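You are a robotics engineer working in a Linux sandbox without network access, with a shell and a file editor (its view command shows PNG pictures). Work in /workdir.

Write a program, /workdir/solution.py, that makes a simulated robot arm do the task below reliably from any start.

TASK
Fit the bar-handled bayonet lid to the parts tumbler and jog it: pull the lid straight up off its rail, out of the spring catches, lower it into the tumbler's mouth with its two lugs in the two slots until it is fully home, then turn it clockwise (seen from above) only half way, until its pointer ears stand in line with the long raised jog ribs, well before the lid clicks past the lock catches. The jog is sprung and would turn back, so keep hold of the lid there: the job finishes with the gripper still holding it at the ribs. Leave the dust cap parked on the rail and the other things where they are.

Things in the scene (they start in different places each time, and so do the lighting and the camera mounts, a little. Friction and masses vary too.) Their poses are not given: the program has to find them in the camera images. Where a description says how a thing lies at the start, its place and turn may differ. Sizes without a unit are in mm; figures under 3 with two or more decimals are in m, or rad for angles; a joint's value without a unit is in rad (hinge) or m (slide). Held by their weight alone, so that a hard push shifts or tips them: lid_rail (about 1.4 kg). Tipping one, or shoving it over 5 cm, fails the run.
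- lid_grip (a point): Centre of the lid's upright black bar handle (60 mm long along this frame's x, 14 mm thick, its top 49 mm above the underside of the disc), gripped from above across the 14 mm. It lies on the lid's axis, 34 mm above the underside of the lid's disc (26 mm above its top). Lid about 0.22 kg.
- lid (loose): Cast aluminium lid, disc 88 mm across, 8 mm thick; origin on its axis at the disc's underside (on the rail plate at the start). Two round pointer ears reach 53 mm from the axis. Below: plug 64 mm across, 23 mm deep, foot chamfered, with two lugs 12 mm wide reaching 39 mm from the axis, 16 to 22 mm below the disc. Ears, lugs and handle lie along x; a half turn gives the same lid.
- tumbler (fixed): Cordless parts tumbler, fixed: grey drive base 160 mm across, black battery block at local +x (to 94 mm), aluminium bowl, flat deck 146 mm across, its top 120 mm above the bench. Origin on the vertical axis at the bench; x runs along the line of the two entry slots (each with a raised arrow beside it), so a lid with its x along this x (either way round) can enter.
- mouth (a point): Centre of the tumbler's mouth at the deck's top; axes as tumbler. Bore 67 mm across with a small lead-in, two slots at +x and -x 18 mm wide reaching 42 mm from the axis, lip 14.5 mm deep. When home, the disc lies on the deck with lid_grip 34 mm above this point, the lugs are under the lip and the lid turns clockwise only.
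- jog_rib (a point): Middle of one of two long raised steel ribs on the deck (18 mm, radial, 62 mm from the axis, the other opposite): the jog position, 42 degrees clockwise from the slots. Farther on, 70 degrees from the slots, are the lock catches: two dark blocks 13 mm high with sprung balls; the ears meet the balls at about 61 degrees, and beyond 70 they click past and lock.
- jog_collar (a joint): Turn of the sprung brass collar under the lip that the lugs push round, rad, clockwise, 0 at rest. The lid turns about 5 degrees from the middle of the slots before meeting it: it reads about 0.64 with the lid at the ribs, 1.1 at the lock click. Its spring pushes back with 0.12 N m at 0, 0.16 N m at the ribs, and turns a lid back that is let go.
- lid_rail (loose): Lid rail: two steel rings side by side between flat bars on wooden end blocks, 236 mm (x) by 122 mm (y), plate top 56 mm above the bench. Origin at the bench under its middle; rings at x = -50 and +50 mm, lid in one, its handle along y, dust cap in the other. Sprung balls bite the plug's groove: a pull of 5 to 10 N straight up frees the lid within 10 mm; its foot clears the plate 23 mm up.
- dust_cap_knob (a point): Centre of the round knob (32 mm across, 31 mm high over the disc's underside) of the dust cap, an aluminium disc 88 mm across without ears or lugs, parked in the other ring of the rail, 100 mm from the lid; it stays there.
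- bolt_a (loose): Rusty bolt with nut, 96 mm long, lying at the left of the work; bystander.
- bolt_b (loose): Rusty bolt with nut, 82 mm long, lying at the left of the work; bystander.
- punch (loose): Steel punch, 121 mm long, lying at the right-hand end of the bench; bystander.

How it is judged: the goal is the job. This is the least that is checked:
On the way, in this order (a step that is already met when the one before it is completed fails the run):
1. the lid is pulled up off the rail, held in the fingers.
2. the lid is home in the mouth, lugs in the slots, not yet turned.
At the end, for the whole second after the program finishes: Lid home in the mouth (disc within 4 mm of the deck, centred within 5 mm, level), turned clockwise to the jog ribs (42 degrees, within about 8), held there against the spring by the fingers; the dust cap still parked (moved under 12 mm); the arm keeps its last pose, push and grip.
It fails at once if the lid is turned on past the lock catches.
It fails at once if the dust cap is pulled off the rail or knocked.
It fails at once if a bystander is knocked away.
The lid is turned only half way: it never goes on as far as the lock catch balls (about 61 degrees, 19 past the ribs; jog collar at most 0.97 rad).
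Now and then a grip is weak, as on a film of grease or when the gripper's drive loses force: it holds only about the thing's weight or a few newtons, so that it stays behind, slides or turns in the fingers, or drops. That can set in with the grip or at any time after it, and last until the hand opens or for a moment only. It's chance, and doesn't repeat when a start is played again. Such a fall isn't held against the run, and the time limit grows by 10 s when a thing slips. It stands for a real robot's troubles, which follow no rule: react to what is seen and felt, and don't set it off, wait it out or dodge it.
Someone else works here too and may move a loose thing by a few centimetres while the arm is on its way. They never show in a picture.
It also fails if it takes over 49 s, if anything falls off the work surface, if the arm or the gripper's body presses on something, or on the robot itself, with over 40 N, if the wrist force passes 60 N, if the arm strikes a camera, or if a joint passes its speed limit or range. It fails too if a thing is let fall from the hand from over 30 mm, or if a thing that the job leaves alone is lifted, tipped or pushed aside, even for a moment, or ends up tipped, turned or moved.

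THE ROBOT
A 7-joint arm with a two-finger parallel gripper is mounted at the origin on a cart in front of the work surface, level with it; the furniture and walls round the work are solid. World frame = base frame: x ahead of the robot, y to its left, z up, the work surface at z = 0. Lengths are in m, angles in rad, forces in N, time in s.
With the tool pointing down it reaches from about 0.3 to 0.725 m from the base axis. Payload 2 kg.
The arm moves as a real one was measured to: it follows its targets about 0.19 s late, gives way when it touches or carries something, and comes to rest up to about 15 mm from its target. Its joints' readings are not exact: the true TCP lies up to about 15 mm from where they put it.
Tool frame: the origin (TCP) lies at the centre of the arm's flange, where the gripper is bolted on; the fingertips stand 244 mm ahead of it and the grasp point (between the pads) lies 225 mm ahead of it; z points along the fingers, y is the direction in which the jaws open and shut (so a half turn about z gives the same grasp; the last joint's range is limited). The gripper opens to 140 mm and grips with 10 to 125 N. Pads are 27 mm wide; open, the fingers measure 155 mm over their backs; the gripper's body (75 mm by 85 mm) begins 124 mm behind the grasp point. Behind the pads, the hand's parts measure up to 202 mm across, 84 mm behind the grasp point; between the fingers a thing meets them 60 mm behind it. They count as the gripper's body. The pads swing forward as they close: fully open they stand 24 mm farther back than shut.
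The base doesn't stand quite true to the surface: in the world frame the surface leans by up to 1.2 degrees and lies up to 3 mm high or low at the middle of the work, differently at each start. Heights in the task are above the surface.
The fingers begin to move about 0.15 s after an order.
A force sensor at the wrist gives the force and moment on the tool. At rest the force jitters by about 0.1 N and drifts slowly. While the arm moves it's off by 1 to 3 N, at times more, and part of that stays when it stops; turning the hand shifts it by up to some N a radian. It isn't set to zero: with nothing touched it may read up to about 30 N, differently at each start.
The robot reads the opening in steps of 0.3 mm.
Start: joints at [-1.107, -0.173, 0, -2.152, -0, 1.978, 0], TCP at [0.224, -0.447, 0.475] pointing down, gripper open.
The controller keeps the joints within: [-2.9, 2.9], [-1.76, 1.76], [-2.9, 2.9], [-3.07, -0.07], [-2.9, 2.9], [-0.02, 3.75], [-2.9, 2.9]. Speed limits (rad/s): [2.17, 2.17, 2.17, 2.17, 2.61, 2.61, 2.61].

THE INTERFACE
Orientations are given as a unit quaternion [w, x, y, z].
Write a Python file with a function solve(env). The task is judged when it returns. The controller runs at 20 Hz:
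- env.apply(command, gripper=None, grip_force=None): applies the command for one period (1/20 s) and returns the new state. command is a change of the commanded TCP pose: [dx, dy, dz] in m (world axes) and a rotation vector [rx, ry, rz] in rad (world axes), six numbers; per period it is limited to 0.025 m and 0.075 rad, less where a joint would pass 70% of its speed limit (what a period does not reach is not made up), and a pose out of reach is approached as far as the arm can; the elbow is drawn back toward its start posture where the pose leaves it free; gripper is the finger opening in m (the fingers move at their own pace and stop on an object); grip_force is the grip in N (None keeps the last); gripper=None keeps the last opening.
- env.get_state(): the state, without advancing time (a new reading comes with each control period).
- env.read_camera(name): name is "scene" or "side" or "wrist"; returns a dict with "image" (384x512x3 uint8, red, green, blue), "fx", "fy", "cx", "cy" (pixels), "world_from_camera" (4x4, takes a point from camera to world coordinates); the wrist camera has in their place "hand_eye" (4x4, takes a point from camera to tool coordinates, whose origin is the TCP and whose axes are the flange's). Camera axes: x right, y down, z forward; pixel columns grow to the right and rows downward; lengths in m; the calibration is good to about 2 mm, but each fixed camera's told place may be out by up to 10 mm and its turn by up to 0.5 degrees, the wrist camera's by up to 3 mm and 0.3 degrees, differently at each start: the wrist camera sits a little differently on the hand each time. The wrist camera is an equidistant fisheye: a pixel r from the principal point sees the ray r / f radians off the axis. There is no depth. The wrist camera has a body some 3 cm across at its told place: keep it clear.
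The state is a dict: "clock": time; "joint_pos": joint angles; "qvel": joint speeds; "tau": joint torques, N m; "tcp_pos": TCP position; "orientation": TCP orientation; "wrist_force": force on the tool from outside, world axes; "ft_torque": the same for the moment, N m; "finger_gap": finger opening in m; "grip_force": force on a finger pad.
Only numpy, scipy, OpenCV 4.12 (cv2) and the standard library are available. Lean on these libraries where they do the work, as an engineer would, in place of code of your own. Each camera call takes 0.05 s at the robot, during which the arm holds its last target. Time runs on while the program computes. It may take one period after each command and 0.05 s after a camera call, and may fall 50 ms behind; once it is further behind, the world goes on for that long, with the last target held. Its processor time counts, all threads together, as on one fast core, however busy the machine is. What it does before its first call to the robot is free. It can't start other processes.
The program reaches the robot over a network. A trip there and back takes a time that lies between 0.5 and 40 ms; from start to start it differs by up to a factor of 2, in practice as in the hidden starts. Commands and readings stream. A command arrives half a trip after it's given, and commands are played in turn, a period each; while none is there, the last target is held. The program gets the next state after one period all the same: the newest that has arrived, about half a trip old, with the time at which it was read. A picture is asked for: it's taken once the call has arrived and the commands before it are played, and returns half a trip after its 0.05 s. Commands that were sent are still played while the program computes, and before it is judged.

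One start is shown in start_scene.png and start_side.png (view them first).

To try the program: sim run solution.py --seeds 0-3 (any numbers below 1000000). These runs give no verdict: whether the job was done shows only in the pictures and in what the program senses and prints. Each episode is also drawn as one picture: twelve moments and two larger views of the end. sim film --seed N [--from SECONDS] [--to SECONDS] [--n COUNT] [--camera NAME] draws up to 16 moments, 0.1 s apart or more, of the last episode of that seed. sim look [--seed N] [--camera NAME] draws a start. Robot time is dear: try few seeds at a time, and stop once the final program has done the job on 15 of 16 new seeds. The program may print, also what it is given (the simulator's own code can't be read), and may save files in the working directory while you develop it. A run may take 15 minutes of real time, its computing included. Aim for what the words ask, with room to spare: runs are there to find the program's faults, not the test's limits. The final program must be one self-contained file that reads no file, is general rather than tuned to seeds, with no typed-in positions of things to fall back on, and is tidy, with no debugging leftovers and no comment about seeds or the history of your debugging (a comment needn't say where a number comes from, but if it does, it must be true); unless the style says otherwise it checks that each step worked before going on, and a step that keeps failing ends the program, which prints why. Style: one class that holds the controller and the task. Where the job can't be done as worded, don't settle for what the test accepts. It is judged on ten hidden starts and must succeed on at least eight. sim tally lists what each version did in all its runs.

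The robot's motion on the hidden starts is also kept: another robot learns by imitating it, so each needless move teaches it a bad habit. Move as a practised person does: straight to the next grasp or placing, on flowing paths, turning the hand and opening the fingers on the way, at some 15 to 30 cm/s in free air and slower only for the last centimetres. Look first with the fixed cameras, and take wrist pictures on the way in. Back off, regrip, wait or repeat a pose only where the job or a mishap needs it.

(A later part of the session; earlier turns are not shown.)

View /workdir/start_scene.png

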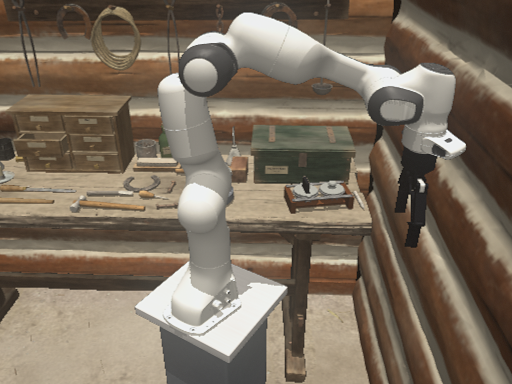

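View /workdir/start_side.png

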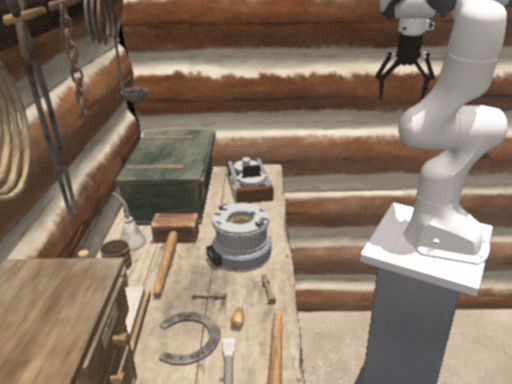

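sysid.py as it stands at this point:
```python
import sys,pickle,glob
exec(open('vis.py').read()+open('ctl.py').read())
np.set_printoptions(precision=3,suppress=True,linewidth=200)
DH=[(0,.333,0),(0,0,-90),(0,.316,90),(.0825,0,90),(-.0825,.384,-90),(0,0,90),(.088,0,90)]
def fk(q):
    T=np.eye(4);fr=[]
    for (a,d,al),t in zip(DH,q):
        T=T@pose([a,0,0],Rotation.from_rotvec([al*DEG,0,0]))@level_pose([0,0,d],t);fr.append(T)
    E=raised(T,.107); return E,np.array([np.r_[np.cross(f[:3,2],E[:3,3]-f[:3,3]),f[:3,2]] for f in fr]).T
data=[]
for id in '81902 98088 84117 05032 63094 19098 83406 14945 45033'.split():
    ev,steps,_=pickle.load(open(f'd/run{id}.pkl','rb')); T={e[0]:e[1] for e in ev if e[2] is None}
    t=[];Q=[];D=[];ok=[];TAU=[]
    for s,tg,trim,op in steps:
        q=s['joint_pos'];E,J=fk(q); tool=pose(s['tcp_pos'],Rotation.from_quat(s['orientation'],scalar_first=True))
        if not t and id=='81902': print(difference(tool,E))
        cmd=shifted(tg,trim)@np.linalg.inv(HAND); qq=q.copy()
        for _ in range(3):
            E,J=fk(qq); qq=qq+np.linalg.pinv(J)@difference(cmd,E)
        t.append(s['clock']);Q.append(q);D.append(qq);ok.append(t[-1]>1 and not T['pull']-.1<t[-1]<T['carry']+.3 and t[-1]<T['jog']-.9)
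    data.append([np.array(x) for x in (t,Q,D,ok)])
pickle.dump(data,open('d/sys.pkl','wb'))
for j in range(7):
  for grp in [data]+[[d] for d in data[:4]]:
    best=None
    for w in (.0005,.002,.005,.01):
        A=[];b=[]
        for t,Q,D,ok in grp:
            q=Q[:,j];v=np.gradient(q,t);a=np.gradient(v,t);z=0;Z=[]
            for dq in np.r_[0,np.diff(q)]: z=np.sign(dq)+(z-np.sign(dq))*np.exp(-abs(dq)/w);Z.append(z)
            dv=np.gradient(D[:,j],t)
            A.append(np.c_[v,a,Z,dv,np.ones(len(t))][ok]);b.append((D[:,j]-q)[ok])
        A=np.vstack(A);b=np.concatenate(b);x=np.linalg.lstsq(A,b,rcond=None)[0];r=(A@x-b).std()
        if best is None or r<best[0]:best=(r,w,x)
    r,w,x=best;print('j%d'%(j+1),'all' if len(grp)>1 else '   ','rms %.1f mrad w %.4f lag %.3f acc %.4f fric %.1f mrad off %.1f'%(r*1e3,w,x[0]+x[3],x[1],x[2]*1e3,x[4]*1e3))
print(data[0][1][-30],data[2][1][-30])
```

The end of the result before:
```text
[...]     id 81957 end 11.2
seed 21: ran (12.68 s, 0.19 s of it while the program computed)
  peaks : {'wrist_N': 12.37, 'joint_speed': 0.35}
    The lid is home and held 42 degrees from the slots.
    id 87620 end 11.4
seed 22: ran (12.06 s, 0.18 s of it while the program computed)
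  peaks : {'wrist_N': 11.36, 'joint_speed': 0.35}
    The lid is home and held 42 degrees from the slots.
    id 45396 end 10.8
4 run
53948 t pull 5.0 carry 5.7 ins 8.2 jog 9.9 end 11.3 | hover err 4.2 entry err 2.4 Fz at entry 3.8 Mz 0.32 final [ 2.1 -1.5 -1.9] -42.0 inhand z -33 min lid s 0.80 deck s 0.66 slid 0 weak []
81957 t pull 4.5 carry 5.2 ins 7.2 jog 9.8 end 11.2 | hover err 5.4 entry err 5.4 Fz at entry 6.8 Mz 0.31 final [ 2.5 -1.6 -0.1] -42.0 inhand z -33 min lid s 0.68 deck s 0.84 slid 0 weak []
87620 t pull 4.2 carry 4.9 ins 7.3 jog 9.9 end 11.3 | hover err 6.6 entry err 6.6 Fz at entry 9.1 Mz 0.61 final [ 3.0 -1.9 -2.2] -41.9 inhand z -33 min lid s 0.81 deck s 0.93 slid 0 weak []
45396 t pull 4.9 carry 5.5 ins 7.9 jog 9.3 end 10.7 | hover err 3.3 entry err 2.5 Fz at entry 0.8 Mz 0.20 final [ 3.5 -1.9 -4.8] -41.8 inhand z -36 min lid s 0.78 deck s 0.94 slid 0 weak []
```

```bash
cd /workdir; python3 an.py 87620 7.2 10.5 2 | cut -c1-170 | tail -42;  python3 an.py 78660 8.5 15 4 | cut -c1-170 | tail -44; python3 an.py 74158 7 9.5 2 | cut -c1-170 | tail -52
```

View /workdir/v.png

```text
6.66 deck [462.9 309.8 124.8] yaw 3.3 tilt [-0.1  0.1] s 0.91 | True
7.03 held [464.4 281.3 176.0] yaw 5.3 tilt [0.6 0.4] s 0.85 | [ -0.2  -0.5 -32.4] yaw 0.0 tilt [ 0.1 -0.1]
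7.03 deck [462.5 309.4 125.9] yaw 2.1 tilt [-0.0 -0.0] s 0.89 | True
7.28 --- insert 
7.28    [458.6 305.0 198.1] y3.5 e[-5.8 -6.0  5.6  0.1  1.0  1.2] tr[ 5.3  3.9  1.0  0.0 -0.2 -0.6] F[0.0 0.0 0.0] M[0.0 0.0 0.0] g12.0 60
7.38    [459.4 309.1 193.8] y2.8 e[-4.9 -1.7  2.5  0.2  1.0  0.8] tr[ 7.6  4.8  1.0  0.0 -0.4 -0.7] F[ 0.1 -0.1  1.9] M[ 6.3 -0.4  0.8] g12.0 60
7.48    [461.2 310.7 190.6] y2.3 e[-3.1 -0.1  1.3  0.2  1.0  0.3] tr[ 9.2  4.9  1.0  0.0 -0.5 -0.7] F[-0.4  0.3  1.2] M[ 0.6 -1.8  1.9] g12.0 60
7.62 held [462.7 310.5 155.7] yaw 2.1 tilt [ 1.0 -0.2] s 0.66 | [ -0.0  -0.4 -33.3] yaw 0.0 tilt [ 0.1 -0.1]
7.62 deck [462.4 310.8 125.4] yaw 2.4 tilt [ 0.0 -0.1] s 0.93 | True
7.67    [465.3 310.7 187.4] y1.9 e[ 1.4 -1.3  1.8  0.2  0.8 -0.5] tr[ 9.7  4.9  1.0 -0.0 -0.6 -0.7] F[0.3 0.4 1.9] M[-4.2 -8.0  0.5] g12.0 60
7.77    [466.0 310.8 186.0] y1.9 e[ 2.1 -1.2  4.4  0.2  0.8 -0.5] tr[ 9.4  4.9  1.0 -0.0 -0.7 -0.7] F[0.0 0.0 2.4] M[-9.9 -5.0  0.3] g12.0 60
7.87    [466.3 312.2 184.7] y2.1 e[ 2.4  0.2  7.1  0.2  0.7 -0.3] tr[ 9.0  4.9  1.0 -0.0 -0.8 -0.7] F[-0.1  0.8  2.3] M[-4.4 -0.2 -0.2] g12.0 60
7.97    [466.9 314.0 182.7] y2.2 e[ 3.0  2.0  9.0  0.2  0.6 -0.2] tr[ 8.2  4.9  1.0 -0.1 -0.9 -0.6] F[-0.1  1.1  1.7] M[-4.2 -2.2  0.5] g12.0 60
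8.07    [467.6 315.3 179.6] y2.3 e[ 3.7  3.2  9.8  0.3  0.5 -0.1] tr[ 7.2  4.2  1.0 -0.1 -1.0 -0.6] F[-0.6 -0.1  1.5] M[ 0.1 -3.7  1.6] g12.0 60
8.17    [468.6 315.9 178.6] y2.3 e[ 4.7  3.9  8.8  0.3  0.3 -0.1] tr[ 6.0  3.1  1.0 -0.1 -1.0 -0.6] F[-0.7  0.5  7.2] M[-16.4  21.2   0.0] g12.0 61
8.27    [469.0 316.2 178.5] y2.3 e[ 5.1  4.2  5.6  0.3  0.2 -0.1] tr[ 4.3  1.8  1.0 -0.1 -1.1 -0.6] F[-1.9 -0.2  8.2] M[-29.7  34.5   1.4] g12.0 61
8.37    [469.0 316.2 178.6] y2.3 e[ 5.1  4.2  2.1  0.3  0.2 -0.0] tr[ 2.5  0.4  1.0 -0.2 -1.1 -0.6] F[-1.1  0.3  6.3] M[-3.3 10.1  1.8] g12.0 61
8.47    [468.9 316.1 178.6] y2.3 e[ 5.0  4.1  2.2  0.3  0.1 -0.0] tr[ 0.8 -1.0  1.0 -0.2 -1.1 -0.6] F[-0.5  0.4  4.5] M[ 13.0 -14.7   2.4] g12.0 61
8.57    [468.6 315.7 178.5] y2.3 e[ 4.7  3.7  4.3  0.3  0.0 -0.0] tr[-0.9 -2.3  1.0 -0.2 -1.1 -0.6] F[0.4 1.0 4.5] M[ 19.8 -20.6   2.7] g12.0 61
8.67    [468.2 315.2 178.4] y2.3 e[ 4.3  3.1  6.0  0.3 -0.1 -0.0] tr[-2.4 -3.4  1.0 -0.2 -1.1 -0.6] F[-0.2  0.8  5.0] M[ 29.0 -22.4   4.0] g12.0 61
8.77    [467.8 314.8 178.2] y2.3 e[ 3.9  2.8  6.8  0.3 -0.3 -0.0] tr[-3.9 -4.3  1.0 -0.3 -1.1 -0.6] F[0.1 1.1 5.6] M[ 33.4 -30.5   3.6] g12.0 61
8.85 held [468.0 314.5 144.3] yaw 2.4 tilt [-0.4 -0.3] s 0.60 | [ -0.0  -0.4 -33.9] yaw 0.1 tilt [ 0.1 -0.1]
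8.85 deck [461.6 311.1 125.3] yaw 2.6 tilt [ 0.0 -0.1] s 0.93 | True
8.95    [466.9 313.9 178.0] y2.3 e[ 3.7  1.5  5.8  0.3 -0.6 -0.2] tr[-5.0 -5.0  1.0 -0.3 -1.0 -0.6] F[0.4 1.1 6.1] M[ 28.2 -41.3   3.0] g12.0 61
9.05    [466.0 313.0 177.8] y2.3 e[ 2.8  0.7  5.3  0.3 -0.6 -0.2] tr[-5.8 -5.4  1.0 -0.3 -0.9 -0.6] F[0.3 0.9 5.0] M[ 16.0 -36.2   1.0] g12.0 61
9.15    [463.3 311.1 175.0] y2.3 e[ 0.1 -1.3  5.1  0.1 -0.3 -0.2] tr[-6.4 -5.4  1.0 -0.4 -0.9 -0.6] F[0.5 1.6 2.2] M[ 0.1  7.4 -1.3] g12.0 60
9.25    [461.7 310.9 172.5] y2.4 e[-1.5 -1.4  6.3 -0.0 -0.2 -0.1] tr[-6.3 -5.0  1.0 -0.4 -0.9 -0.6] F[1.8 2.5 2.0] M[ 52.1 -65.9  -0.8] g12.0 60
9.35    [461.5 311.2 171.3] y2.5 e[-1.7 -1.1  9.1  0.0 -0.3 -0.0] tr[-6.1 -4.9  1.0 -0.4 -0.8 -0.6] F[1.3 1.8 2.3] M[ 45.8 -56.7  -0.8] g12.0 60
9.45    [461.6 310.9 169.4] y2.4 e[-1.6 -1.5 11.2  0.1 -0.4 -0.1] tr[-6.1 -4.9  1.0 -0.4 -0.8 -0.6] F[1.5 1.9 2.2] M[ 65.2 -52.9  -0.9] g12.0 60
9.55    [461.5 310.7 166.7] y2.4 e[-1.7 -1.6 12.5  0.1 -0.5 -0.1] tr[-6.1 -4.9  1.0 -0.4 -0.7 -0.5] F[1.3 2.4 2.7] M[ 68.9 -54.6  -1.0] g12.0 60
9.65    [461.3 310.8 163.1] y2.4 e[-1.9 -1.5 12.9  0.2 -0.5 -0.1] tr[-6.1 -4.9  1.0 -0.4 -0.7 -0.5] F[2.0 2.5 2.2] M[ 66.5 -59.1  -2.1] g12.0 60
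9.75    [461.2 310.7 159.1] y2.4 e[-2.0 -1.6 12.9  0.2 -0.5 -0.1] tr[-6.1 -4.9  1.0 -0.4 -0.6 -0.5] F[1.1 2.4 2.1] M[ 59.7 -56.2  -1.2] g12.0 60
9.85    [461.7 310.9 156.7] y2.4 e[-1.5 -1.5 14.5  0.2 -0.5 -0.1] tr[-6.1 -4.9  1.0 -0.4 -0.5 -0.5] F[-0.2  0.7  7.7] M[ 4.3 23.6  1.0] g12.0 61
9.90 --- jog 
9.95    [461.7 310.8 156.6] y2.4 e[-1.4 -1.6 18.5  0.2 -0.5  0.1] tr[-6.1 -4.9  1.0 -0.4 -0.5 -0.5] F[-0.3  1.4  9.2] M[19.5 30.9 -4.8] g12.0 61
10.05    [461.7 310.8 156.6] y2.4 e[-1.4 -1.6 21.7  0.2 -0.5  1.7] tr[-6.1 -4.9  1.0 -0.4 -0.5 -0.5] F[ 0.1  2.0 10.8] M[35.8 27.9 -4.8] g12.0 61
10.15    [461.8 310.6 156.5] y2.0 e[-1.3 -1.8 23.4  0.1 -0.6  4.2] tr[-6.1 -4.9  1.0 -0.4 -0.5 -0.5] F[-0.5  0.8 13.2] M[10.6 45.5  4.1] g12.0 61
10.25    [462.2 310.5 156.5] y0.7 e[-1.0 -1.9 23.7  0.1 -0.6  6.8] tr[-6.1 -4.9  1.0 -0.4 -0.5 -0.4] F[-1.1  1.2 14.5] M[34.4 67.9 26.6] g12.0 62
10.35    [462.2 311.1 156.5] y-1.6 e[-0.9 -1.3 23.3  0.2 -0.7  9.2] tr[-6.1 -4.9  1.0 -0.4 -0.5 -0.3] F[-0.2  1.9 14.6] M[31.9 54.3 28.8] g12.0 61
10.45    [462.4 311.8 156.6] y-5.0 e[-0.7 -0.6 22.9  0.2 -0.8 10.9] tr[-6.1 -4.9  1.0 -0.4 -0.5 -0.3] F[ 0.0  2.2 13.6] M[45.1 48.2 31.5] g12.0 61
11.38 held [464.7 310.3 122.2] yaw -39.2 tilt [-1.1 -0.2] s 0.61 | [  0.7  -0.8 -34.4] yaw 0.0 tilt [ 0.1 -0.1]
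11.38 deck [461.3 312.7 125.5] yaw 2.9 tilt [-0.0 -0.0] s 0.96 | True
8.61 held [587.7  17.1 161.7] yaw 2.5 tilt [0.7 0.6] s 0.33 | [ -1.6  -0.2 -36.6] yaw -0.0 tilt [-0.1  0.0]
8.61 deck [588.1  15.7 131.2] yaw 1.8 tilt [-0.1  0.1] s 0.86 | True
8.71    [589.9  18.3 195.4] y2.6 e[-1.6  1.6  6.0 -0.5  0.9  0.8] tr[ 7.0  4.1  3.3  0.8 -0.2  0.3] F[0.0 0.0 0.0] M[0.0 0.0 0.0] g12.0 60
8.91    [592.2  16.7 191.3] y2.3 e[ 0.8  0.0  9.8 -0.4  0.7  0.5] tr[ 7.4  4.1  3.3  0.9 -0.4  0.2] F[ 0.4 -0.4 -0.0] M[-3.5 -0.9 -0.4] g12.0 60
9.11    [595.1  15.9 184.6] y2.1 e[ 3.7 -0.7 11.1 -0.3  0.5  0.3] tr[ 6.3  4.1  3.3  0.9 -0.5 -0.1] F[ 0.8 -0.8  0.3] M[-4.7 -4.5 -1.5] g12.0 60
9.31    [596.3  16.2 183.3] y2.1 e[ 4.8 -0.5  6.4 -0.2  0.3  0.3] tr[ 3.4  4.1  3.3  1.0 -0.6 -0.2] F[-0.8 -0.2  6.6] M[-3.0 52.3 -1.5] g12.0 61
9.51    [596.2  16.2 183.4] y2.1 e[ 4.7 -0.5  2.8 -0.1  0.2  0.3] tr[ 0.1  4.1  3.3  1.0 -0.7 -0.4] F[ 0.8 -0.2  2.6] M[-4.4 -3.0 -2.3] g12.0 60
9.71    [595.8  16.2 183.2] y2.1 e[ 4.3 -0.4  5.7 -0.0  0.0  0.3] tr[-3.0  4.1  3.3  1.0 -0.7 -0.5] F[ 1.4 -0.7  3.7] M[ -8.8 -15.0  -1.1] g12.0 60
9.78 held [594.2  16.0 146.4] yaw 2.1 tilt [0.0 0.0] s 0.37 | [ -1.5  -0.1 -36.8] yaw -0.0 tilt [-0.1  0.0]
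9.78 deck [587.8  16.7 128.3] yaw 2.1 tilt [-0.1 -0.0] s 0.89 | True
9.97    [594.2  16.7 182.9] y2.1 e[ 3.0 -1.0  5.3  0.1 -0.3  0.1] tr[-5.4  4.1  3.3  1.0 -0.7 -0.6] F[ 1.5 -0.3  4.0] M[-14.3 -24.8  -2.0] g12.0 60
10.18    [591.2  17.8 181.6] y2.2 e[ 0.1  0.0  5.8  0.1 -0.1  0.1] tr[-6.6  4.1  3.3  1.0 -0.6 -0.6] F[ 0.4 -0.5  0.9] M[-4.3  4.7 -1.1] g12.0 60
10.38    [588.1  18.0 176.3] y2.2 e[-3.0  0.1  8.5  0.1  0.2  0.1] tr[-5.9  4.1  3.3  1.0 -0.7 -0.7] F[ 1.0 -0.3  0.1] M[-14.2 -28.1  -1.6] g12.0 60
10.57    [587.9  17.9 171.5] y2.2 e[-3.1  0.0 11.7  0.2 -0.1  0.1] tr[-5.9  4.1  3.3  0.9 -0.7 -0.7] F[ 1.6 -0.1  0.3] M[-14.3 -34.0  -1.9] g12.0 60
10.78    [587.9  17.9 164.4] y2.2 e[-3.1  0.1 12.6  0.2 -0.2  0.1] tr[-5.9  4.1  3.3  0.9 -0.6 -0.7] F[ 2.0 -0.3 -0.0] M[-12.3 -37.4  -3.1] g12.0 60
10.88 --- jog 
10.97    [588.6  18.2 161.7] y2.2 e[-2.5  0.4 16.5  0.2 -0.3  0.9] tr[-5.9  4.1  3.3  0.9 -0.6 -0.7] F[ 1.0 -0.1  7.0] M[-17.2  25.0  -0.9] g12.0 60
11.18    [588.8  17.8 161.5] y1.1 e[-2.2 -0.1 22.5  0.2 -0.4  5.6] tr[-5.9  4.1  3.3  0.9 -0.6 -0.6] F[ 0.4 -1.4 10.9] M[-47.3  62.7   7.0] g12.0 61
11.38    [589.4  17.8 161.4] y-3.9 e[-1.6  0.0 22.5  0.2 -0.5  9.8] tr[-5.9  4.1  3.3  0.9 -0.6 -0.6] F[-0.3 -2.6 12.5] M[-85.4  75.6  24.2] g12.0 61
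11.57    [589.5  17.3 161.3] y-12.7 e[-1.6 -0.6 22.1  0.2 -0.5 11.5] tr[-5.9  4.1  3.3  0.9 -0.6 -1.1] F[ 1.2 -0.6 12.6] M[-32.5  68.1  19.5] g12.0 61
11.78    [589.4  16.5 161.2] y-23.2 e[-1.7 -1.3 21.5  0.2 -0.5 10.2] tr[-5.9  4.1  3.3  0.9 -0.6 -1.8] F[ 0.1 -0.4 12.0] M[-6.0 84.6 13.2] g12.0 61
11.97    [589.3  15.9 161.1] y-32.8 e[-1.8 -2.0 20.4  0.3 -0.5  6.3] tr[-5.9  4.1  3.3  0.9 -0.6 -2.3] F[-3.2 -0.9 14.0] M[  9.6 155.8  10.0] g12.0 61
12.18    [587.9  16.1 155.2] y-38.9 e[-3.2 -1.7 19.4  0.3 -0.4  1.0] tr[-5.9  4.1  3.3  0.9 -0.6 -2.5] F[0.6 0.6 3.1] M[ 1.5 -0.9 -9.4] g13.6 15
12.29 held [588.3  16.7 119.2] yaw -39.8 tilt [-0.3 -0.3] s 0.43 | [  0.3   0.3 -33.8] yaw 0.0 tilt [-0.0  0.0]
12.29 deck [586.8  17.3 127.6] yaw 2.5 tilt [-0.1 -0.0] s 0.93 | True
12.44    [587.8  16.3 153.1] y-40.7 e[-3.3 -1.5 20.8  0.3 -0.4 -1.5] tr[-5.9  4.1  3.3  0.9 -0.6 -2.3] F[-2.1 -0.5 10.5] M[-22.6  60.5  -3.0] g13.9 15
12.64    [587.8  16.3 153.0] y-40.2 e[-3.2 -1.5 22.4  0.3 -0.4 -6.5] tr[-5.9  4.1  3.3  0.9 -0.6 -1.8] F[-2.5 -1.0 11.4] M[-41.9  71.1 -13.6] g13.9 12
12.84    [588.2  16.4 153.0] y-35.3 e[ -2.8  -1.4  23.4   0.3  -0.5 -10.3] tr[-5.9  4.1  3.3  0.9 -0.6 -0.8] F[-0.6 -2.4 11.1] M[-56.9  70.6 -15.9] g13.9 14
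13.04    [588.5  17.0 153.0] y-26.2 e[ -2.5  -0.9  22.9   0.4  -0.5 -11.3] tr[-5.9  4.1  3.3  0.9 -0.6  0.1] F[-1.6 -2.1 12.8] M[-91.6  72.2 -10.1] g13.9 15
13.24    [588.6  17.6 153.0] y-15.8 e[ -2.4  -0.3  20.7   0.6  -0.5 -10.1] tr[-5.9  4.1  3.3  0.9 -0.6  0.8] F[-0.6 -2.3 14.2] M[-110.0   89.7   -5.7] g13.9 20
13.44    [588.7  18.1 153.1] y-6.2 e[-2.4  0.3 18.6  0.7 -0.6 -7.0] tr[-5.9  4.1  3.3  0.9 -0.6  1.3] F[-0.4 -1.3 10.8] M[-103.0   53.2    0.7] g14.2 15
13.64    [589.0  18.6 153.2] y0.3 e[-2.1  0.8 19.3  0.8 -0.6 -2.1] tr[-5.9  4.1  3.3  0.9 -0.6  1.5] F[-1.0 -1.6 11.9] M[-89.4  47.9  -5.8] g14.2 14
13.84    [589.2  19.1 153.3] y2.7 e[ 0.1  0.2  0.0  0.0 -0.0  0.7] tr[-2.0  2.9  0.0  0.1  0.0  2.3] F[-0.9 -1.6 10.2] M[-86.6  36.0  -8.2] g14.2 14
14.04    [589.4  20.9 153.7] y3.4 e[ 0.3  2.0  0.5  0.0 -0.1  1.4] tr[-2.0  2.9  0.0  0.1  0.0  2.3] F[ 0.6 -0.2  2.4] M[-7.3  9.3  0.3] g37.9 0
14.24    [589.4  22.0 153.8] y3.5 e[ 0.3  3.1  0.5  0.0 -0.1  1.6] tr[-2.0  1.2  0.0  0.1  0.0  1.2] F[ 0.9 -0.6  2.2] M[-5.1  7.8 -0.7] g31.9 0
14.34 --- insert 
14.46 held [588.8  18.4 125.9] yaw 3.3 tilt [-0.8 -0.7] s 0.42 | [ -2.1  -0.6 -29.2] yaw -0.0 tilt [0.0 0.0]
14.46 deck [587.2  17.6 128.0] yaw 2.0 tilt [-0.1 -0.1] s 0.94 | True
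14.46 --- jog 
14.51    [590.1  18.3 154.4] y2.9 e[-0.7 -1.9  3.6  0.8 -0.8  0.6] tr[-3.2 -0.8 -1.6  0.1  0.3 -1.0] F[ 1.6 -0.8  4.4] M[-41.8 -18.7   1.6] g12.3 60
14.71    [590.0  18.4 154.3] y1.8 e[-0.7 -1.9 11.5  0.7 -0.8  3.7] tr[-3.2 -0.8 -1.6  0.1  0.3 -0.8] F[ 1.5 -0.6  6.1] M[-38.6 -28.2   3.3] g12.3 60
14.91    [590.1  18.4 154.0] y-2.2 e[-0.6 -1.9 19.2  0.7 -0.8  7.9] tr[-3.2 -0.8 -1.6  0.1  0.3 -0.5] F[ 1.9 -1.5  9.0] M[-85.6 -26.5  12.6] g12.3 60
15.93 held [590.1  16.1 124.4] yaw -39.7 tilt [-1.0 -0.3] s 0.41 | [ -2.1  -0.7 -29.6] yaw 0.0 tilt [0.0 0.0]
15.93 deck [587.0  17.3 127.3] yaw 2.3 tilt [-0.1 -0.0] s 0.92 | True
6.82 held [479.7 256.8 178.2] yaw 26.4 tilt [0.9 0.8] s 0.87 | [  0.2  -0.7 -39.0] yaw 0.1 tilt [-0.0 -0.1]
6.82 deck [430.0 350.6 129.2] yaw 22.6 tilt [-0.3 -0.1] s 0.85 | True
7.07    [449.6 307.9 217.3] y24.8 e[  9.4 -25.7  -1.4  -0.9   0.8   1.7] tr[-0.1  0.1  0.4  0.0 -0.0 -0.0] F[0.0 0.0 0.0] M[0.0 0.0 0.0] g11.4 65
7.17    [443.0 318.2 217.3] y24.4 e[  7.9 -25.6   2.7  -0.8   0.7   1.6] tr[-0.0  0.1  0.4  0.0 -0.0 -0.1] F[ 1.0 -1.2  0.4] M[-1.6 -3.1 -2.7] g11.4 65
7.25 held [440.9 320.1 179.1] yaw 24.4 tilt [0.7 0.8] s 0.71 | [ -0.0  -0.6 -38.1] yaw 0.1 tilt [-0.1 -0.1]
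7.25 deck [429.8 350.0 130.6] yaw 21.7 tilt [-0.1 -0.1] s 0.91 | True
7.35    [433.6 334.2 215.3] y23.8 e[  1.8 -16.0   6.2  -0.7   0.6   1.6] tr[ 0.4  0.7  0.6  0.0 -0.1 -0.2] F[1.5 0.4 0.0] M[ 6.7  0.3 -1.7] g11.4 65
7.45    [430.6 340.3 212.6] y23.4 e[ -0.3 -11.6   8.4  -0.5   0.7   1.5] tr[ 1.2  2.4  0.6  0.1 -0.1 -0.4] F[ 1.6 -0.7  1.7] M[-9.7  3.7 -2.4] g15.5 0
7.50 --- insert 
7.55    [429.2 347.1 210.2] y22.8 e[-1.6 -4.8  7.6 -0.2  0.5  1.2] tr[ 2.2  4.0  0.6  0.2 -0.2 -0.6] F[ 2.6 -1.4  3.2] M[-79.6 -60.4  -7.9] g24.0 1
7.65    [428.8 351.6 208.5] y22.2 e[-2.0 -0.3  8.8 -0.0  0.4  0.6] tr[ 3.0  4.4  0.6  0.2 -0.2 -0.8] F[ 1.3 -1.2  6.3] M[-79.0   6.0   0.5] g9.8 61
7.75    [429.2 352.4 207.3] y21.8 e[-1.7  0.5  9.8  0.0  0.4  0.2] tr[ 3.5  4.4  0.6  0.2 -0.3 -0.8] F[ 0.4 -1.2  1.1] M[5.3 7.0 0.0] g9.8 60
7.85    [430.0 353.0 203.3] y21.6 e[-0.8  1.0  9.8  0.1  0.6  0.0] tr[ 3.8  4.4  0.6  0.2 -0.3 -0.8] F[ 1.6 -0.6  1.0] M[10.9 32.5  0.1] g9.8 61
7.95    [429.9 353.5 198.6] y21.5 e[-0.9  1.6  9.1  0.0  0.8 -0.1] tr[ 3.9  4.2  0.6  0.2 -0.4 -0.8] F[ 1.1  0.1 -0.1] M[-1.6  7.7 -1.8] g9.8 60
8.03 held [430.9 351.1 160.0] yaw 21.6 tilt [ 0.9 -0.0] s 0.43 | [  0.5  -2.8 -37.4] yaw 0.1 tilt [-0.0 -0.1]
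8.03 deck [429.2 351.0 130.0] yaw 22.1 tilt [-0.0 -0.1] s 0.91 | True
8.12    [430.4 353.9 190.4] y21.5 e[ 0.1  1.0  4.8  0.0  1.0 -0.5] tr[ 3.9  3.7  0.6  0.2 -0.6 -0.8] F[ 1.6 -1.1 -0.3] M[-3.0  4.9 -2.3] g9.8 60
8.22    [430.9 354.1 189.0] y21.4 e[ 0.7  1.2  5.5  0.1  1.0 -0.6] tr[ 3.9  3.3  0.6  0.2 -0.7 -0.8] F[ 0.1 -2.2  5.3] M[-17.2  73.4   1.6] g9.8 61
8.32    [430.9 354.3 189.0] y21.5 e[ 0.6  1.4  3.8  0.1  1.0 -0.5] tr[ 3.9  2.9  0.6  0.2 -0.8 -0.6] F[-0.2 -3.2  7.1] M[-49.6  75.4   0.4] g9.8 61
8.43    [430.9 354.3 189.0] y21.5 e[ 0.6  1.4  0.8  0.1  0.9 -0.5] tr[ 3.9  2.7  0.6  0.2 -1.0 -0.5] F[ 0.2 -3.1  5.8] M[-47.6  66.5   0.4] g9.8 61
8.53    [430.8 354.5 189.2] y21.5 e[ 0.5  1.6 -0.0  0.0  0.9 -0.5] tr[ 3.9  2.4  0.6  0.2 -1.1 -0.3] F[ 0.4 -2.3  4.5] M[-35.9  57.3  -1.2] g9.8 61
8.62    [430.7 354.7 189.3] y21.5 e[ 0.4  1.8  1.3  0.0  0.9 -0.5] tr[ 3.9  2.0  0.6  0.2 -1.2 -0.1] F[ 0.4 -2.6  3.7] M[-37.4  50.9  -2.0] g9.8 61
8.70 held [431.7 352.4 151.1] yaw 21.6 tilt [ 0.9 -0.0] s 0.42 | [  0.7  -2.7 -38.2] yaw 0.1 tilt [-0.0 -0.1]
8.70 deck [429.0 351.2 129.9] yaw 22.1 tilt [-0.0 -0.1] s 0.89 | True
8.80    [430.6 354.8 189.3] y21.5 e[ 0.6  1.7  2.6  0.0  0.8 -0.5] tr[ 3.9  1.5  0.6  0.2 -1.3  0.0] F[ 0.2 -2.4  4.2] M[-44.0  59.7  -2.8] g9.8 61
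8.90    [430.6 354.7 189.3] y21.6 e[ 0.5  1.6  3.1  0.0  0.7 -0.5] tr[ 3.9  1.1  0.6  0.2 -1.4  0.1] F[-0.4 -2.6  5.3] M[-43.8  72.3  -1.0] g9.8 61
9.00    [430.5 354.6 189.2] y21.6 e[ 0.5  1.5  2.4  0.1  0.6 -0.5] tr[ 3.9  0.7  0.6  0.2 -1.5  0.3] F[-0.1 -2.6  5.1] M[-39.7  76.0  -2.4] g9.8 61
9.10    [430.4 354.6 189.2] y21.6 e[ 0.5  1.5  2.2  0.1  0.5 -0.6] tr[ 3.9  0.3  0.6  0.2 -1.6  0.4] F[ 0.3 -2.7  4.7] M[-35.1  69.3  -3.7] g9.8 61
9.20    [430.2 354.6 189.2] y21.6 e[ 0.5  1.5  2.4  0.1  0.4 -0.6] tr[ 3.9 -0.0  0.6  0.2 -1.6  0.5] F[ 0.1 -1.9  4.5] M[-31.6  71.1  -4.3] g9.8 61
9.30    [430.1 354.6 189.2] y21.7 e[ 0.5  1.6  2.7  0.1  0.3 -0.6] tr[ 3.9 -0.3  0.6  0.2 -1.7  0.7] F[ 0.1 -1.9  5.0] M[-29.1  71.8  -4.8] g9.8 61
9.40    [430.0 354.6 189.2] y21.8 e[ 0.5  1.8  2.6  0.1  0.2 -0.4] tr[ 3.9 -0.6  0.6  0.2 -1.7  0.8] F[ 0.0 -2.1  5.2] M[-23.9  74.7  -4.7] g9.8 61
9.50    [429.9 354.5 189.2] y21.9 e[ 0.4  1.9  2.5  0.1  0.2 -0.1] tr[ 3.9 -0.9  0.6  0.2 -1.7  1.0] F[-0.2 -1.7  4.9] M[-15.6  74.7  -6.1] g9.8 61
10.28 held [431.7 351.3 151.0] yaw 22.1 tilt [-0.1 -0.2] s 0.47 | [  0.7  -2.5 -38.0] yaw 0.1 tilt [-0.1 -0.1]
10.28 deck [428.9 351.1 129.8] yaw 22.1 tilt [-0.0 -0.1] s 0.91 | True
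11.86 held [431.0 351.6 151.1] yaw 21.2 tilt [-0.3 -0.1] s 0.46 | [  0.6  -2.5 -38.2] yaw 0.1 tilt [-0.0 -0.1]
11.86 deck [428.7 351.1 129.8] yaw 22.3 tilt [ 0.0 -0.1] s 0.94 | True
13.44 held [431.5 351.1 151.6] yaw 23.1 tilt [-0.4 -0.2] s 0.48 | [  0.6  -2.5 -37.4] yaw 0.1 tilt [-0.1 -0.1]
13.44 deck [428.8 351.2 130.1] yaw 22.3 tilt [-0.0 -0.1] s 0.91 | True
14.94 --- carry 
15.07 held [431.0 351.7 161.7] yaw 20.4 tilt [-0.2 -0.0] s 0.50 | [  0.6  -2.5 -39.4] yaw 0.1 tilt [-0.1 -0.1]
15.07 deck [429.3 351.1 130.2] yaw 22.0 tilt [-0.0 -0.1] s 0.98 | True
15.24 held [434.1 352.0 181.1] yaw 20.2 tilt [-0.5 -0.2] s 0.39 | [  0.2  -2.7 -38.5] yaw 0.1 tilt [-0.0 -0.1]
15.24 SLID [434.6 352.3 162.5] yaw 20.1 tilt [-0.8 -0.2] s 0.54 | [  0.7  -2.5 -57.2] yaw 0.0 tilt [-0.3  0.0]
15.24 deck [429.4 350.9 130.3] yaw 22.1 tilt [-0.1 -0.1] s 0.95 | True
15.44 --- insert 
15.67 held [432.5 350.6 159.4] yaw 21.8 tilt [-0.4  0.1] s 0.57 | [  1.0  -2.5 -58.0] yaw 0.0 tilt [-0.3  0.0]
15.67 deck [429.6 350.8 130.6] yaw 22.0 tilt [-0.0 -0.1] s 0.96 | True
16.55 held [429.6 349.7 149.2] yaw 22.4 tilt [0.2 0.6] s 0.56 | [  1.0  -2.5 -58.7] yaw 0.0 tilt [-0.3  0.0]
16.55 deck [429.4 351.0 129.9] yaw 22.0 tilt [ 0.0 -0.1] s 0.96 | True
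17.10 --- jog 
18.58 held [430.9 352.3 130.5] yaw -19.8 tilt [ 0.1 -0.0] s 0.41 | [  0.5  -1.8 -58.2] yaw 0.0 tilt [-0.3  0.0]
18.58 deck [428.2 352.9 129.4] yaw 22.2 tilt [-0.0 -0.1] s 0.97 | True
```

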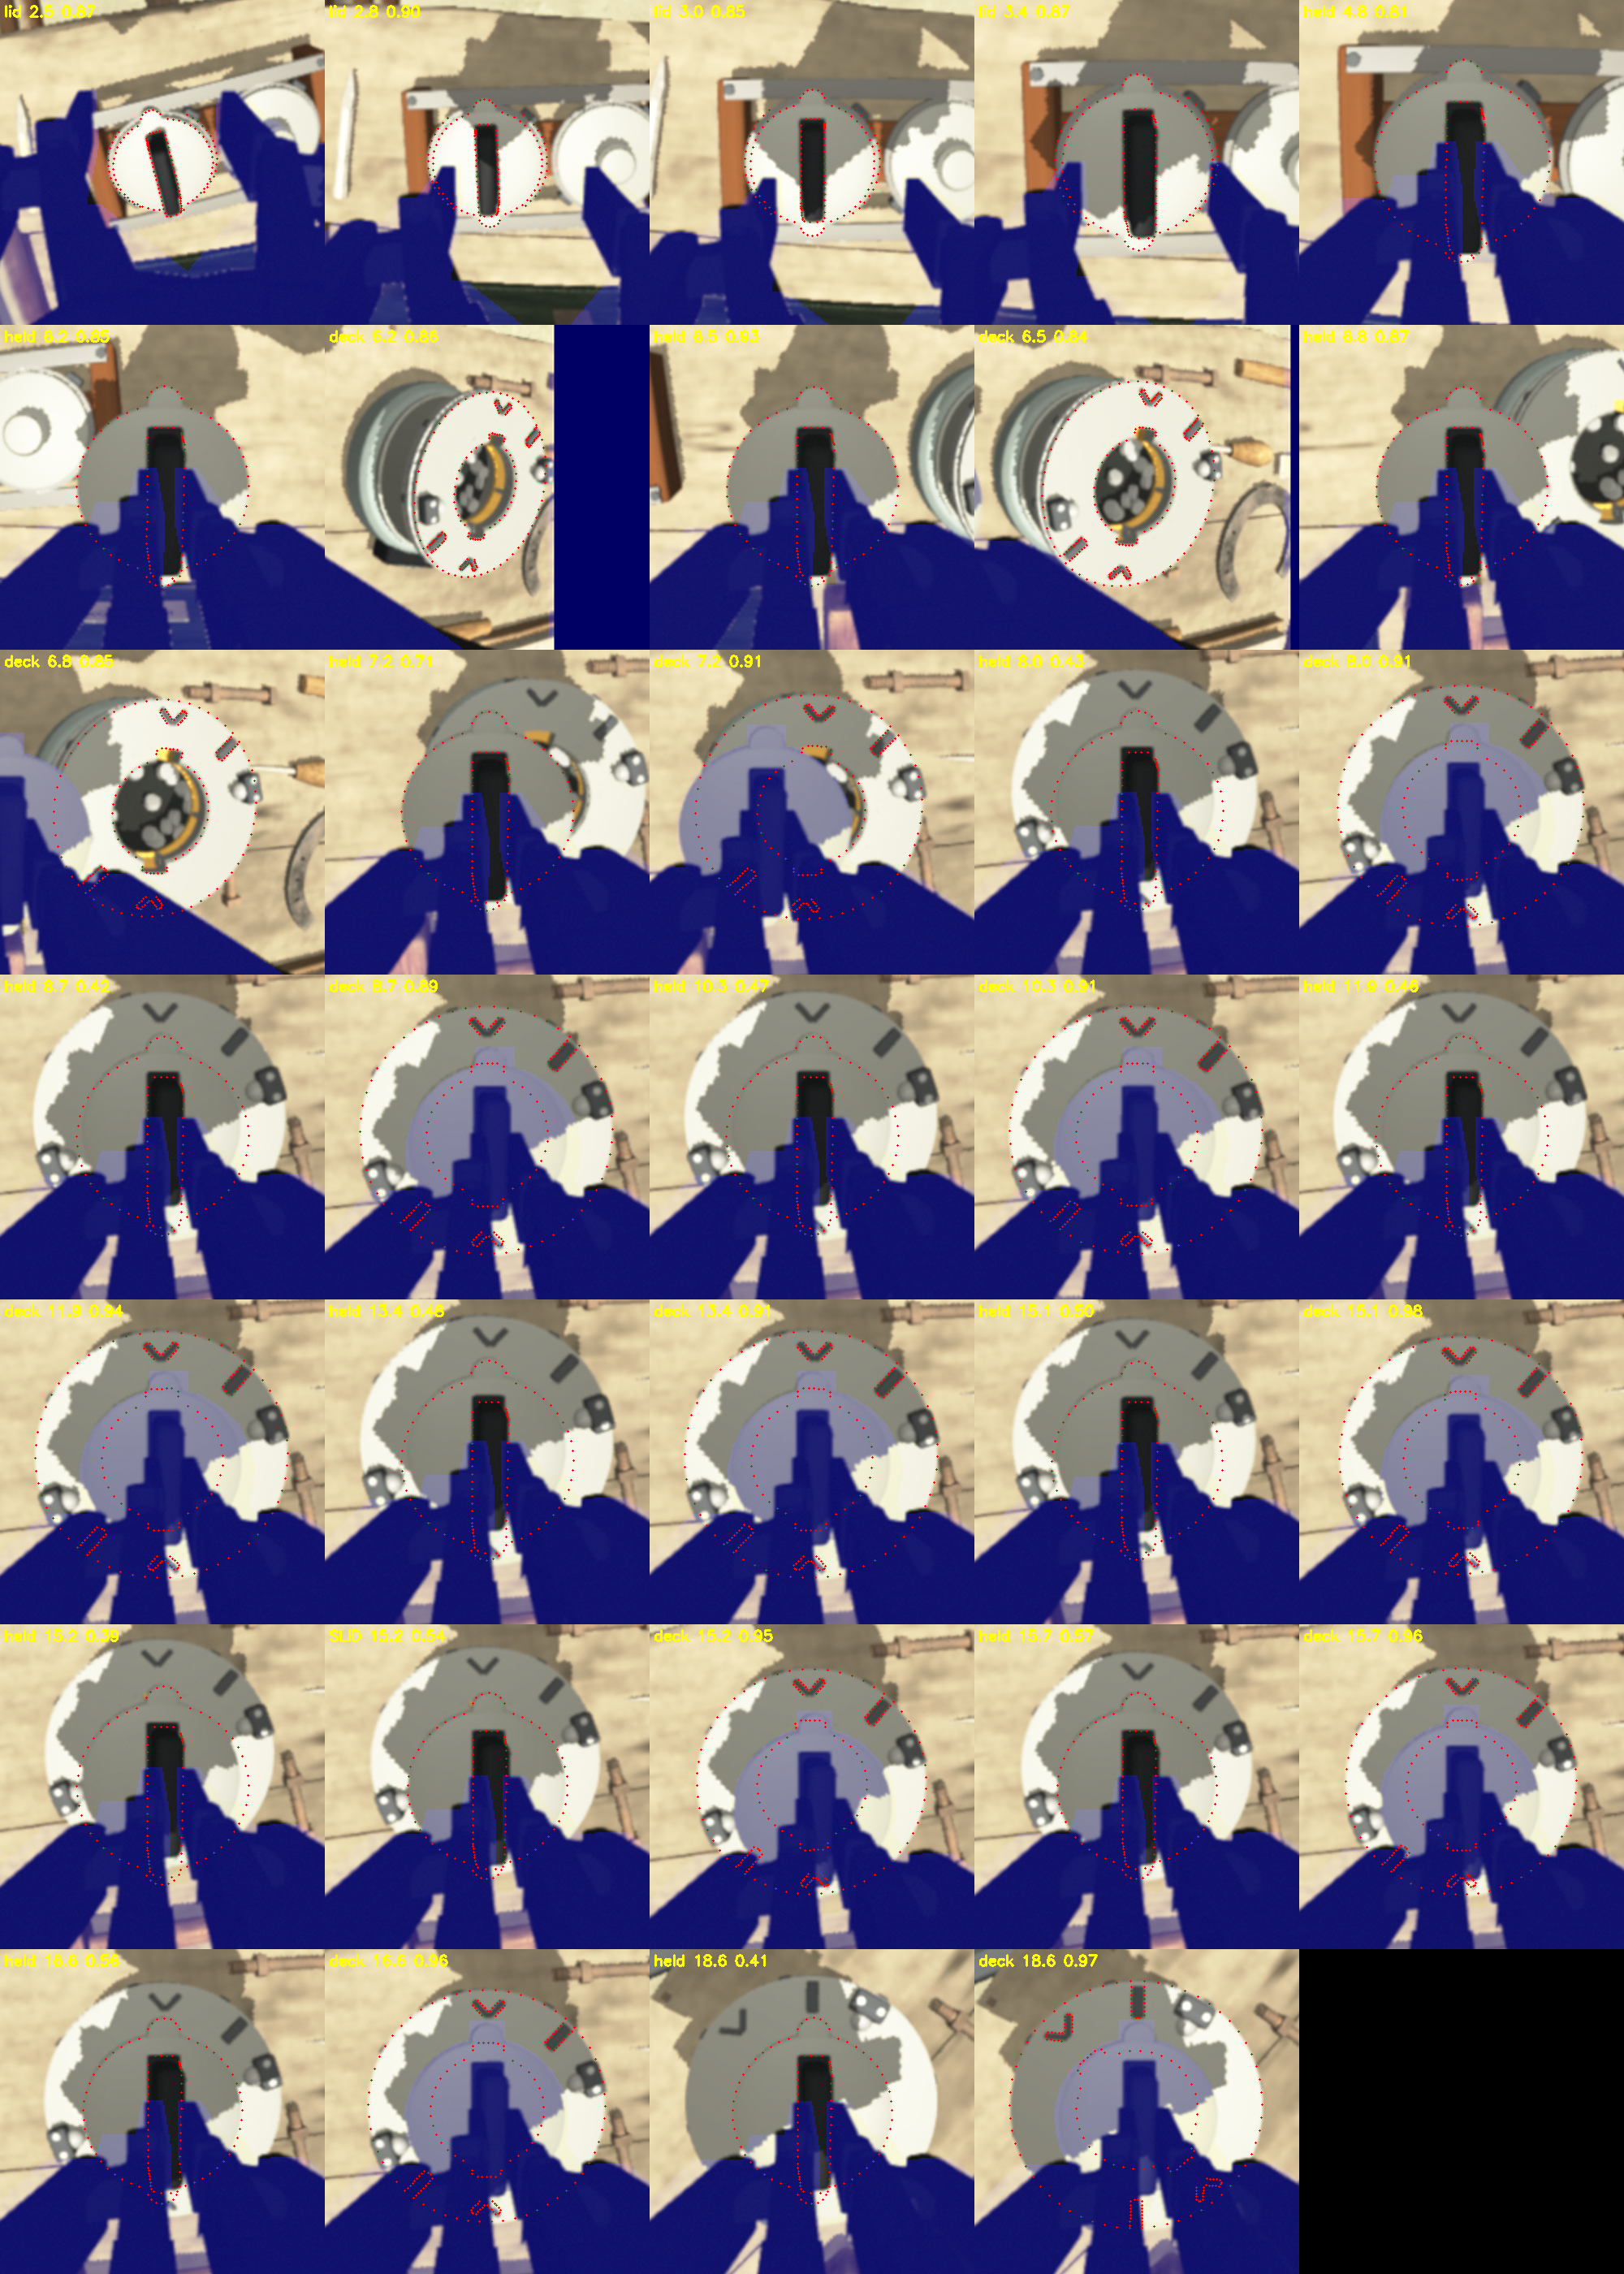

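```bash
cd /workdir; cat > sysid2.py <<'E'
exec(open('sysid.py').read().split('data=[]')[0])
data=[]
for id in '87620 81957 53948 45396 78660'.split():
    ev,steps,fx=pickle.load(open(f'd/run{id}.pkl','rb')); T={}
    for e in ev:
        if e[2] is None: T.setdefault(e[0],e[1])
    t=[];Q=[];D=[];tau=[]
    for (s,tg,trim,op),cmd in zip(steps,fx['cmd']):
        q=s['joint_pos']; qq=q.copy()
        for _ in range(3):
            E,J=fk(qq); qq=qq+np.linalg.pinv(J)@difference(cmd,E)
        t.append(s['clock']);Q.append(q);D.append(qq);tau.append(s['tau'])
    t,Q,D,tau=map(np.array,(t,Q,D,tau))
    data.append((t,Q,D,T))
    if id in('87620',):
        np.set_printoptions(precision=0,floatmode='fixed')
        V=np.gradient(Q,t,axis=0)
        for i in np.flatnonzero((t>2.6)&(t<8.3))[::2]: print('%.2f'%t[i],'e',((D-Q)[i]*1e3).round().astype(int),'v',(V[i]*1e3).round().astype(int))
pickle.dump(data,open('d/sys.pkl','wb'))
E
python3 sysid2.py; which gcc cc; python3 -c "import numba"
```

```text
2.65 e [ 25 111  27  74 -50  24 -41] v [ 307  473  110  389 -160    7  -31]
2.75 e [ 16 102  15  31 -50  61 -43] v [ 232  391   20  218 -144  123 -139]
2.93 e [  0  59  -4 -40 -36  92 -18] v [ 102  353  -41  -47 -112  334  -80]
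3.03 e [ -1  51  -8 -65 -38 116  -6] v [  63  297  -79 -118  -81  348  -42]
3.21 e [  2  21  -5 -53 -30  79   2] v [  56  205 -106 -212  -63  354  -10]
3.31 e [  4  21  -5 -48 -34  80   6] v [  77  141 -110 -190  -47  310    0]
3.48 e [  6  11  -3 -30 -29  53   8] v [ 103   95 -109 -126  -36  211    0]
3.58 e [  6  16  -5 -31 -32  61  11] v [ 85  66 -82 -79 -27 150   0]
3.68 e [  6  15  -5 -31 -32  59  13] v [ 106   63 -107  -91  -33  191    0]
3.78 e [  7  11  -5 -26 -29  48  15] v [ 115   75 -119  -91  -26  180    0]
3.88 e [  6   3  -4 -18 -26  33  13] v [ 112   60 -113  -63  -10  120    0]
3.98 e [  6  -3  -4 -14 -23  26  13] v [ 108   28 -105  -21    0   47    0]
4.08 e [  5  -7  -3 -15 -21  24  12] v [102   2 -98   0   0  18   0]
4.18 e [  4  -8  -3 -17 -18  25  11] v [ 95 -17 -86   6  -7  10   0]
4.28 e [  2 -11  -2 -15 -13  17   8] v [ 97 -12 -84 -19   0   1   0]
4.38 e [  0 -20  -1  -4  -7  -1   4] v [ 89  -5 -84  -4   0   6   0]
4.48 e [ -1 -32   0  -1   0 -16  -1] v [ 74  -8 -77   0   0   0   0]
4.58 e [ -2 -41   2   5   6 -32  -5] v [ 69 -27 -60   0   0   0   0]
4.68 e [ -5 -48   2  11  13 -47 -10] v [ 75 -55 -62   0   1 -35   0]
4.78 e [ -7 -50   2  19  18 -59 -12] v [ 69 -84 -63  12  26 -76   0]
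4.97 e [ -8 -49   2  24  21 -69 -21] v [  48 -130  -61   73   12 -113    0]
5.07 e [  -8  -63    5   34   31 -102  -27] v [  23 -126  -51   96   10 -181  -15]
5.17 e [  -7  -67    6   53   36 -127  -29] v [  29 -167  -51  162   57 -363  -51]
5.27 e [   1  -74   11   59   37 -136  -12] v [  46 -212  -50  245   74 -489  -53]
5.37 e [  22  -82   24   17   36 -100   38] v [  69 -243  -29  281   87 -525   -7]
5.47 e [ 40 -81  37 -29  32 -57  90] v [ 171 -283    1  130  114 -366  102]
5.57 e [ 49 -74  44 -56  27 -27 122] v [ 290 -255   49  -20   81 -209  369]
5.67 e [ 49 -69  46 -71  26  -8 132] v [ 328 -191  128 -121   57  -59  531]
5.77 e [ 47 -67  45 -73  26  -3 134] v [ 331 -149  158 -192   42    0  591]
5.87 e [ 51 -67  51 -70  27   1 151] v [ 318 -126  161 -197   39    0  604]
6.05 e [ 28 -39  29 -31  19   2 110] v [ 256 -101  140 -130   16    0  492]
6.15 e [ 29 -24  31 -16  17   2 121] v [201 -51  92 -52   3   0 487]
6.25 e [ 42 -14  45  -6  15   2 153] v [205  -4  81  -2   0   0 517]
6.43 e [ 39  -1  42   9  10   0 138] v [232   0 121   0   0   0 498]
6.53 e [ 41  11  44  22   5   0 144] v [242   0 123   1   0   0 578]
6.71 e [ 31  28  33  34  -2   3 111] v [281  39 106  42   0   0 536]
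6.81 e [24 34 26 35 -7  6 95] v [227  58  67  53   0   0 416]
6.91 e [ 20  38  21  34 -11  12  84] v [210  86  14  66   0   0 345]
7.08 e [ 14  37  13  26 -19  22  69] v [154 112   0  43   0  53 231]
7.18 e [ 12  39   9  27 -25  26  71] v [105 107   0  26   0  70 203]
7.28 e [  7  36   4  29 -28  22  59] v [103 116 -30  24 -15  96 207]
7.38 e [  5  28   1  28 -28  17  48] v [119 118 -83  36 -32  80 153]
7.48 e [  4  20   1  21 -27  18  36] v [ 107   89 -113   43  -26   45   82]
7.67 e [  8   8   4   4 -24  21  29] v [ 78  38 -89   5 -14  43  11]
7.77 e [  8  12   4   2 -26  28  29] v [ 66  26 -55   0 -11  30   1]
7.87 e [  8  11   3  -6 -26  36  30] v [ 97  38 -70   0 -18  58  10]
7.97 e [  6   5   2 -18 -25  42  28] v [106  55 -85  -2 -18  73  12]
8.07 e [  5  -2   1 -28 -24  45  28] v [100  44 -91 -24 -13  83   4]
8.17 e [  5  -8   1 -34 -21  41  27] v [ 91  -1 -89  -6  -6  49   5]
8.27 e [  4 -19   1 -38 -18  33  25] v [ 88  -5 -85  -4   0   2   2]
which: no gcc in (/usr/local/sbin:/usr/local/bin:/usr/sbin:/usr/bin:/sbin:/bin)
which: no cc in (/usr/local/sbin:/usr/local/bin:/usr/sbin:/usr/bin:/sbin:/bin)
Traceback (most recent call last):
  File "<string>", line 1, in <module>
    import numba
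ModuleNotFoundError: No module named 'numba'
```

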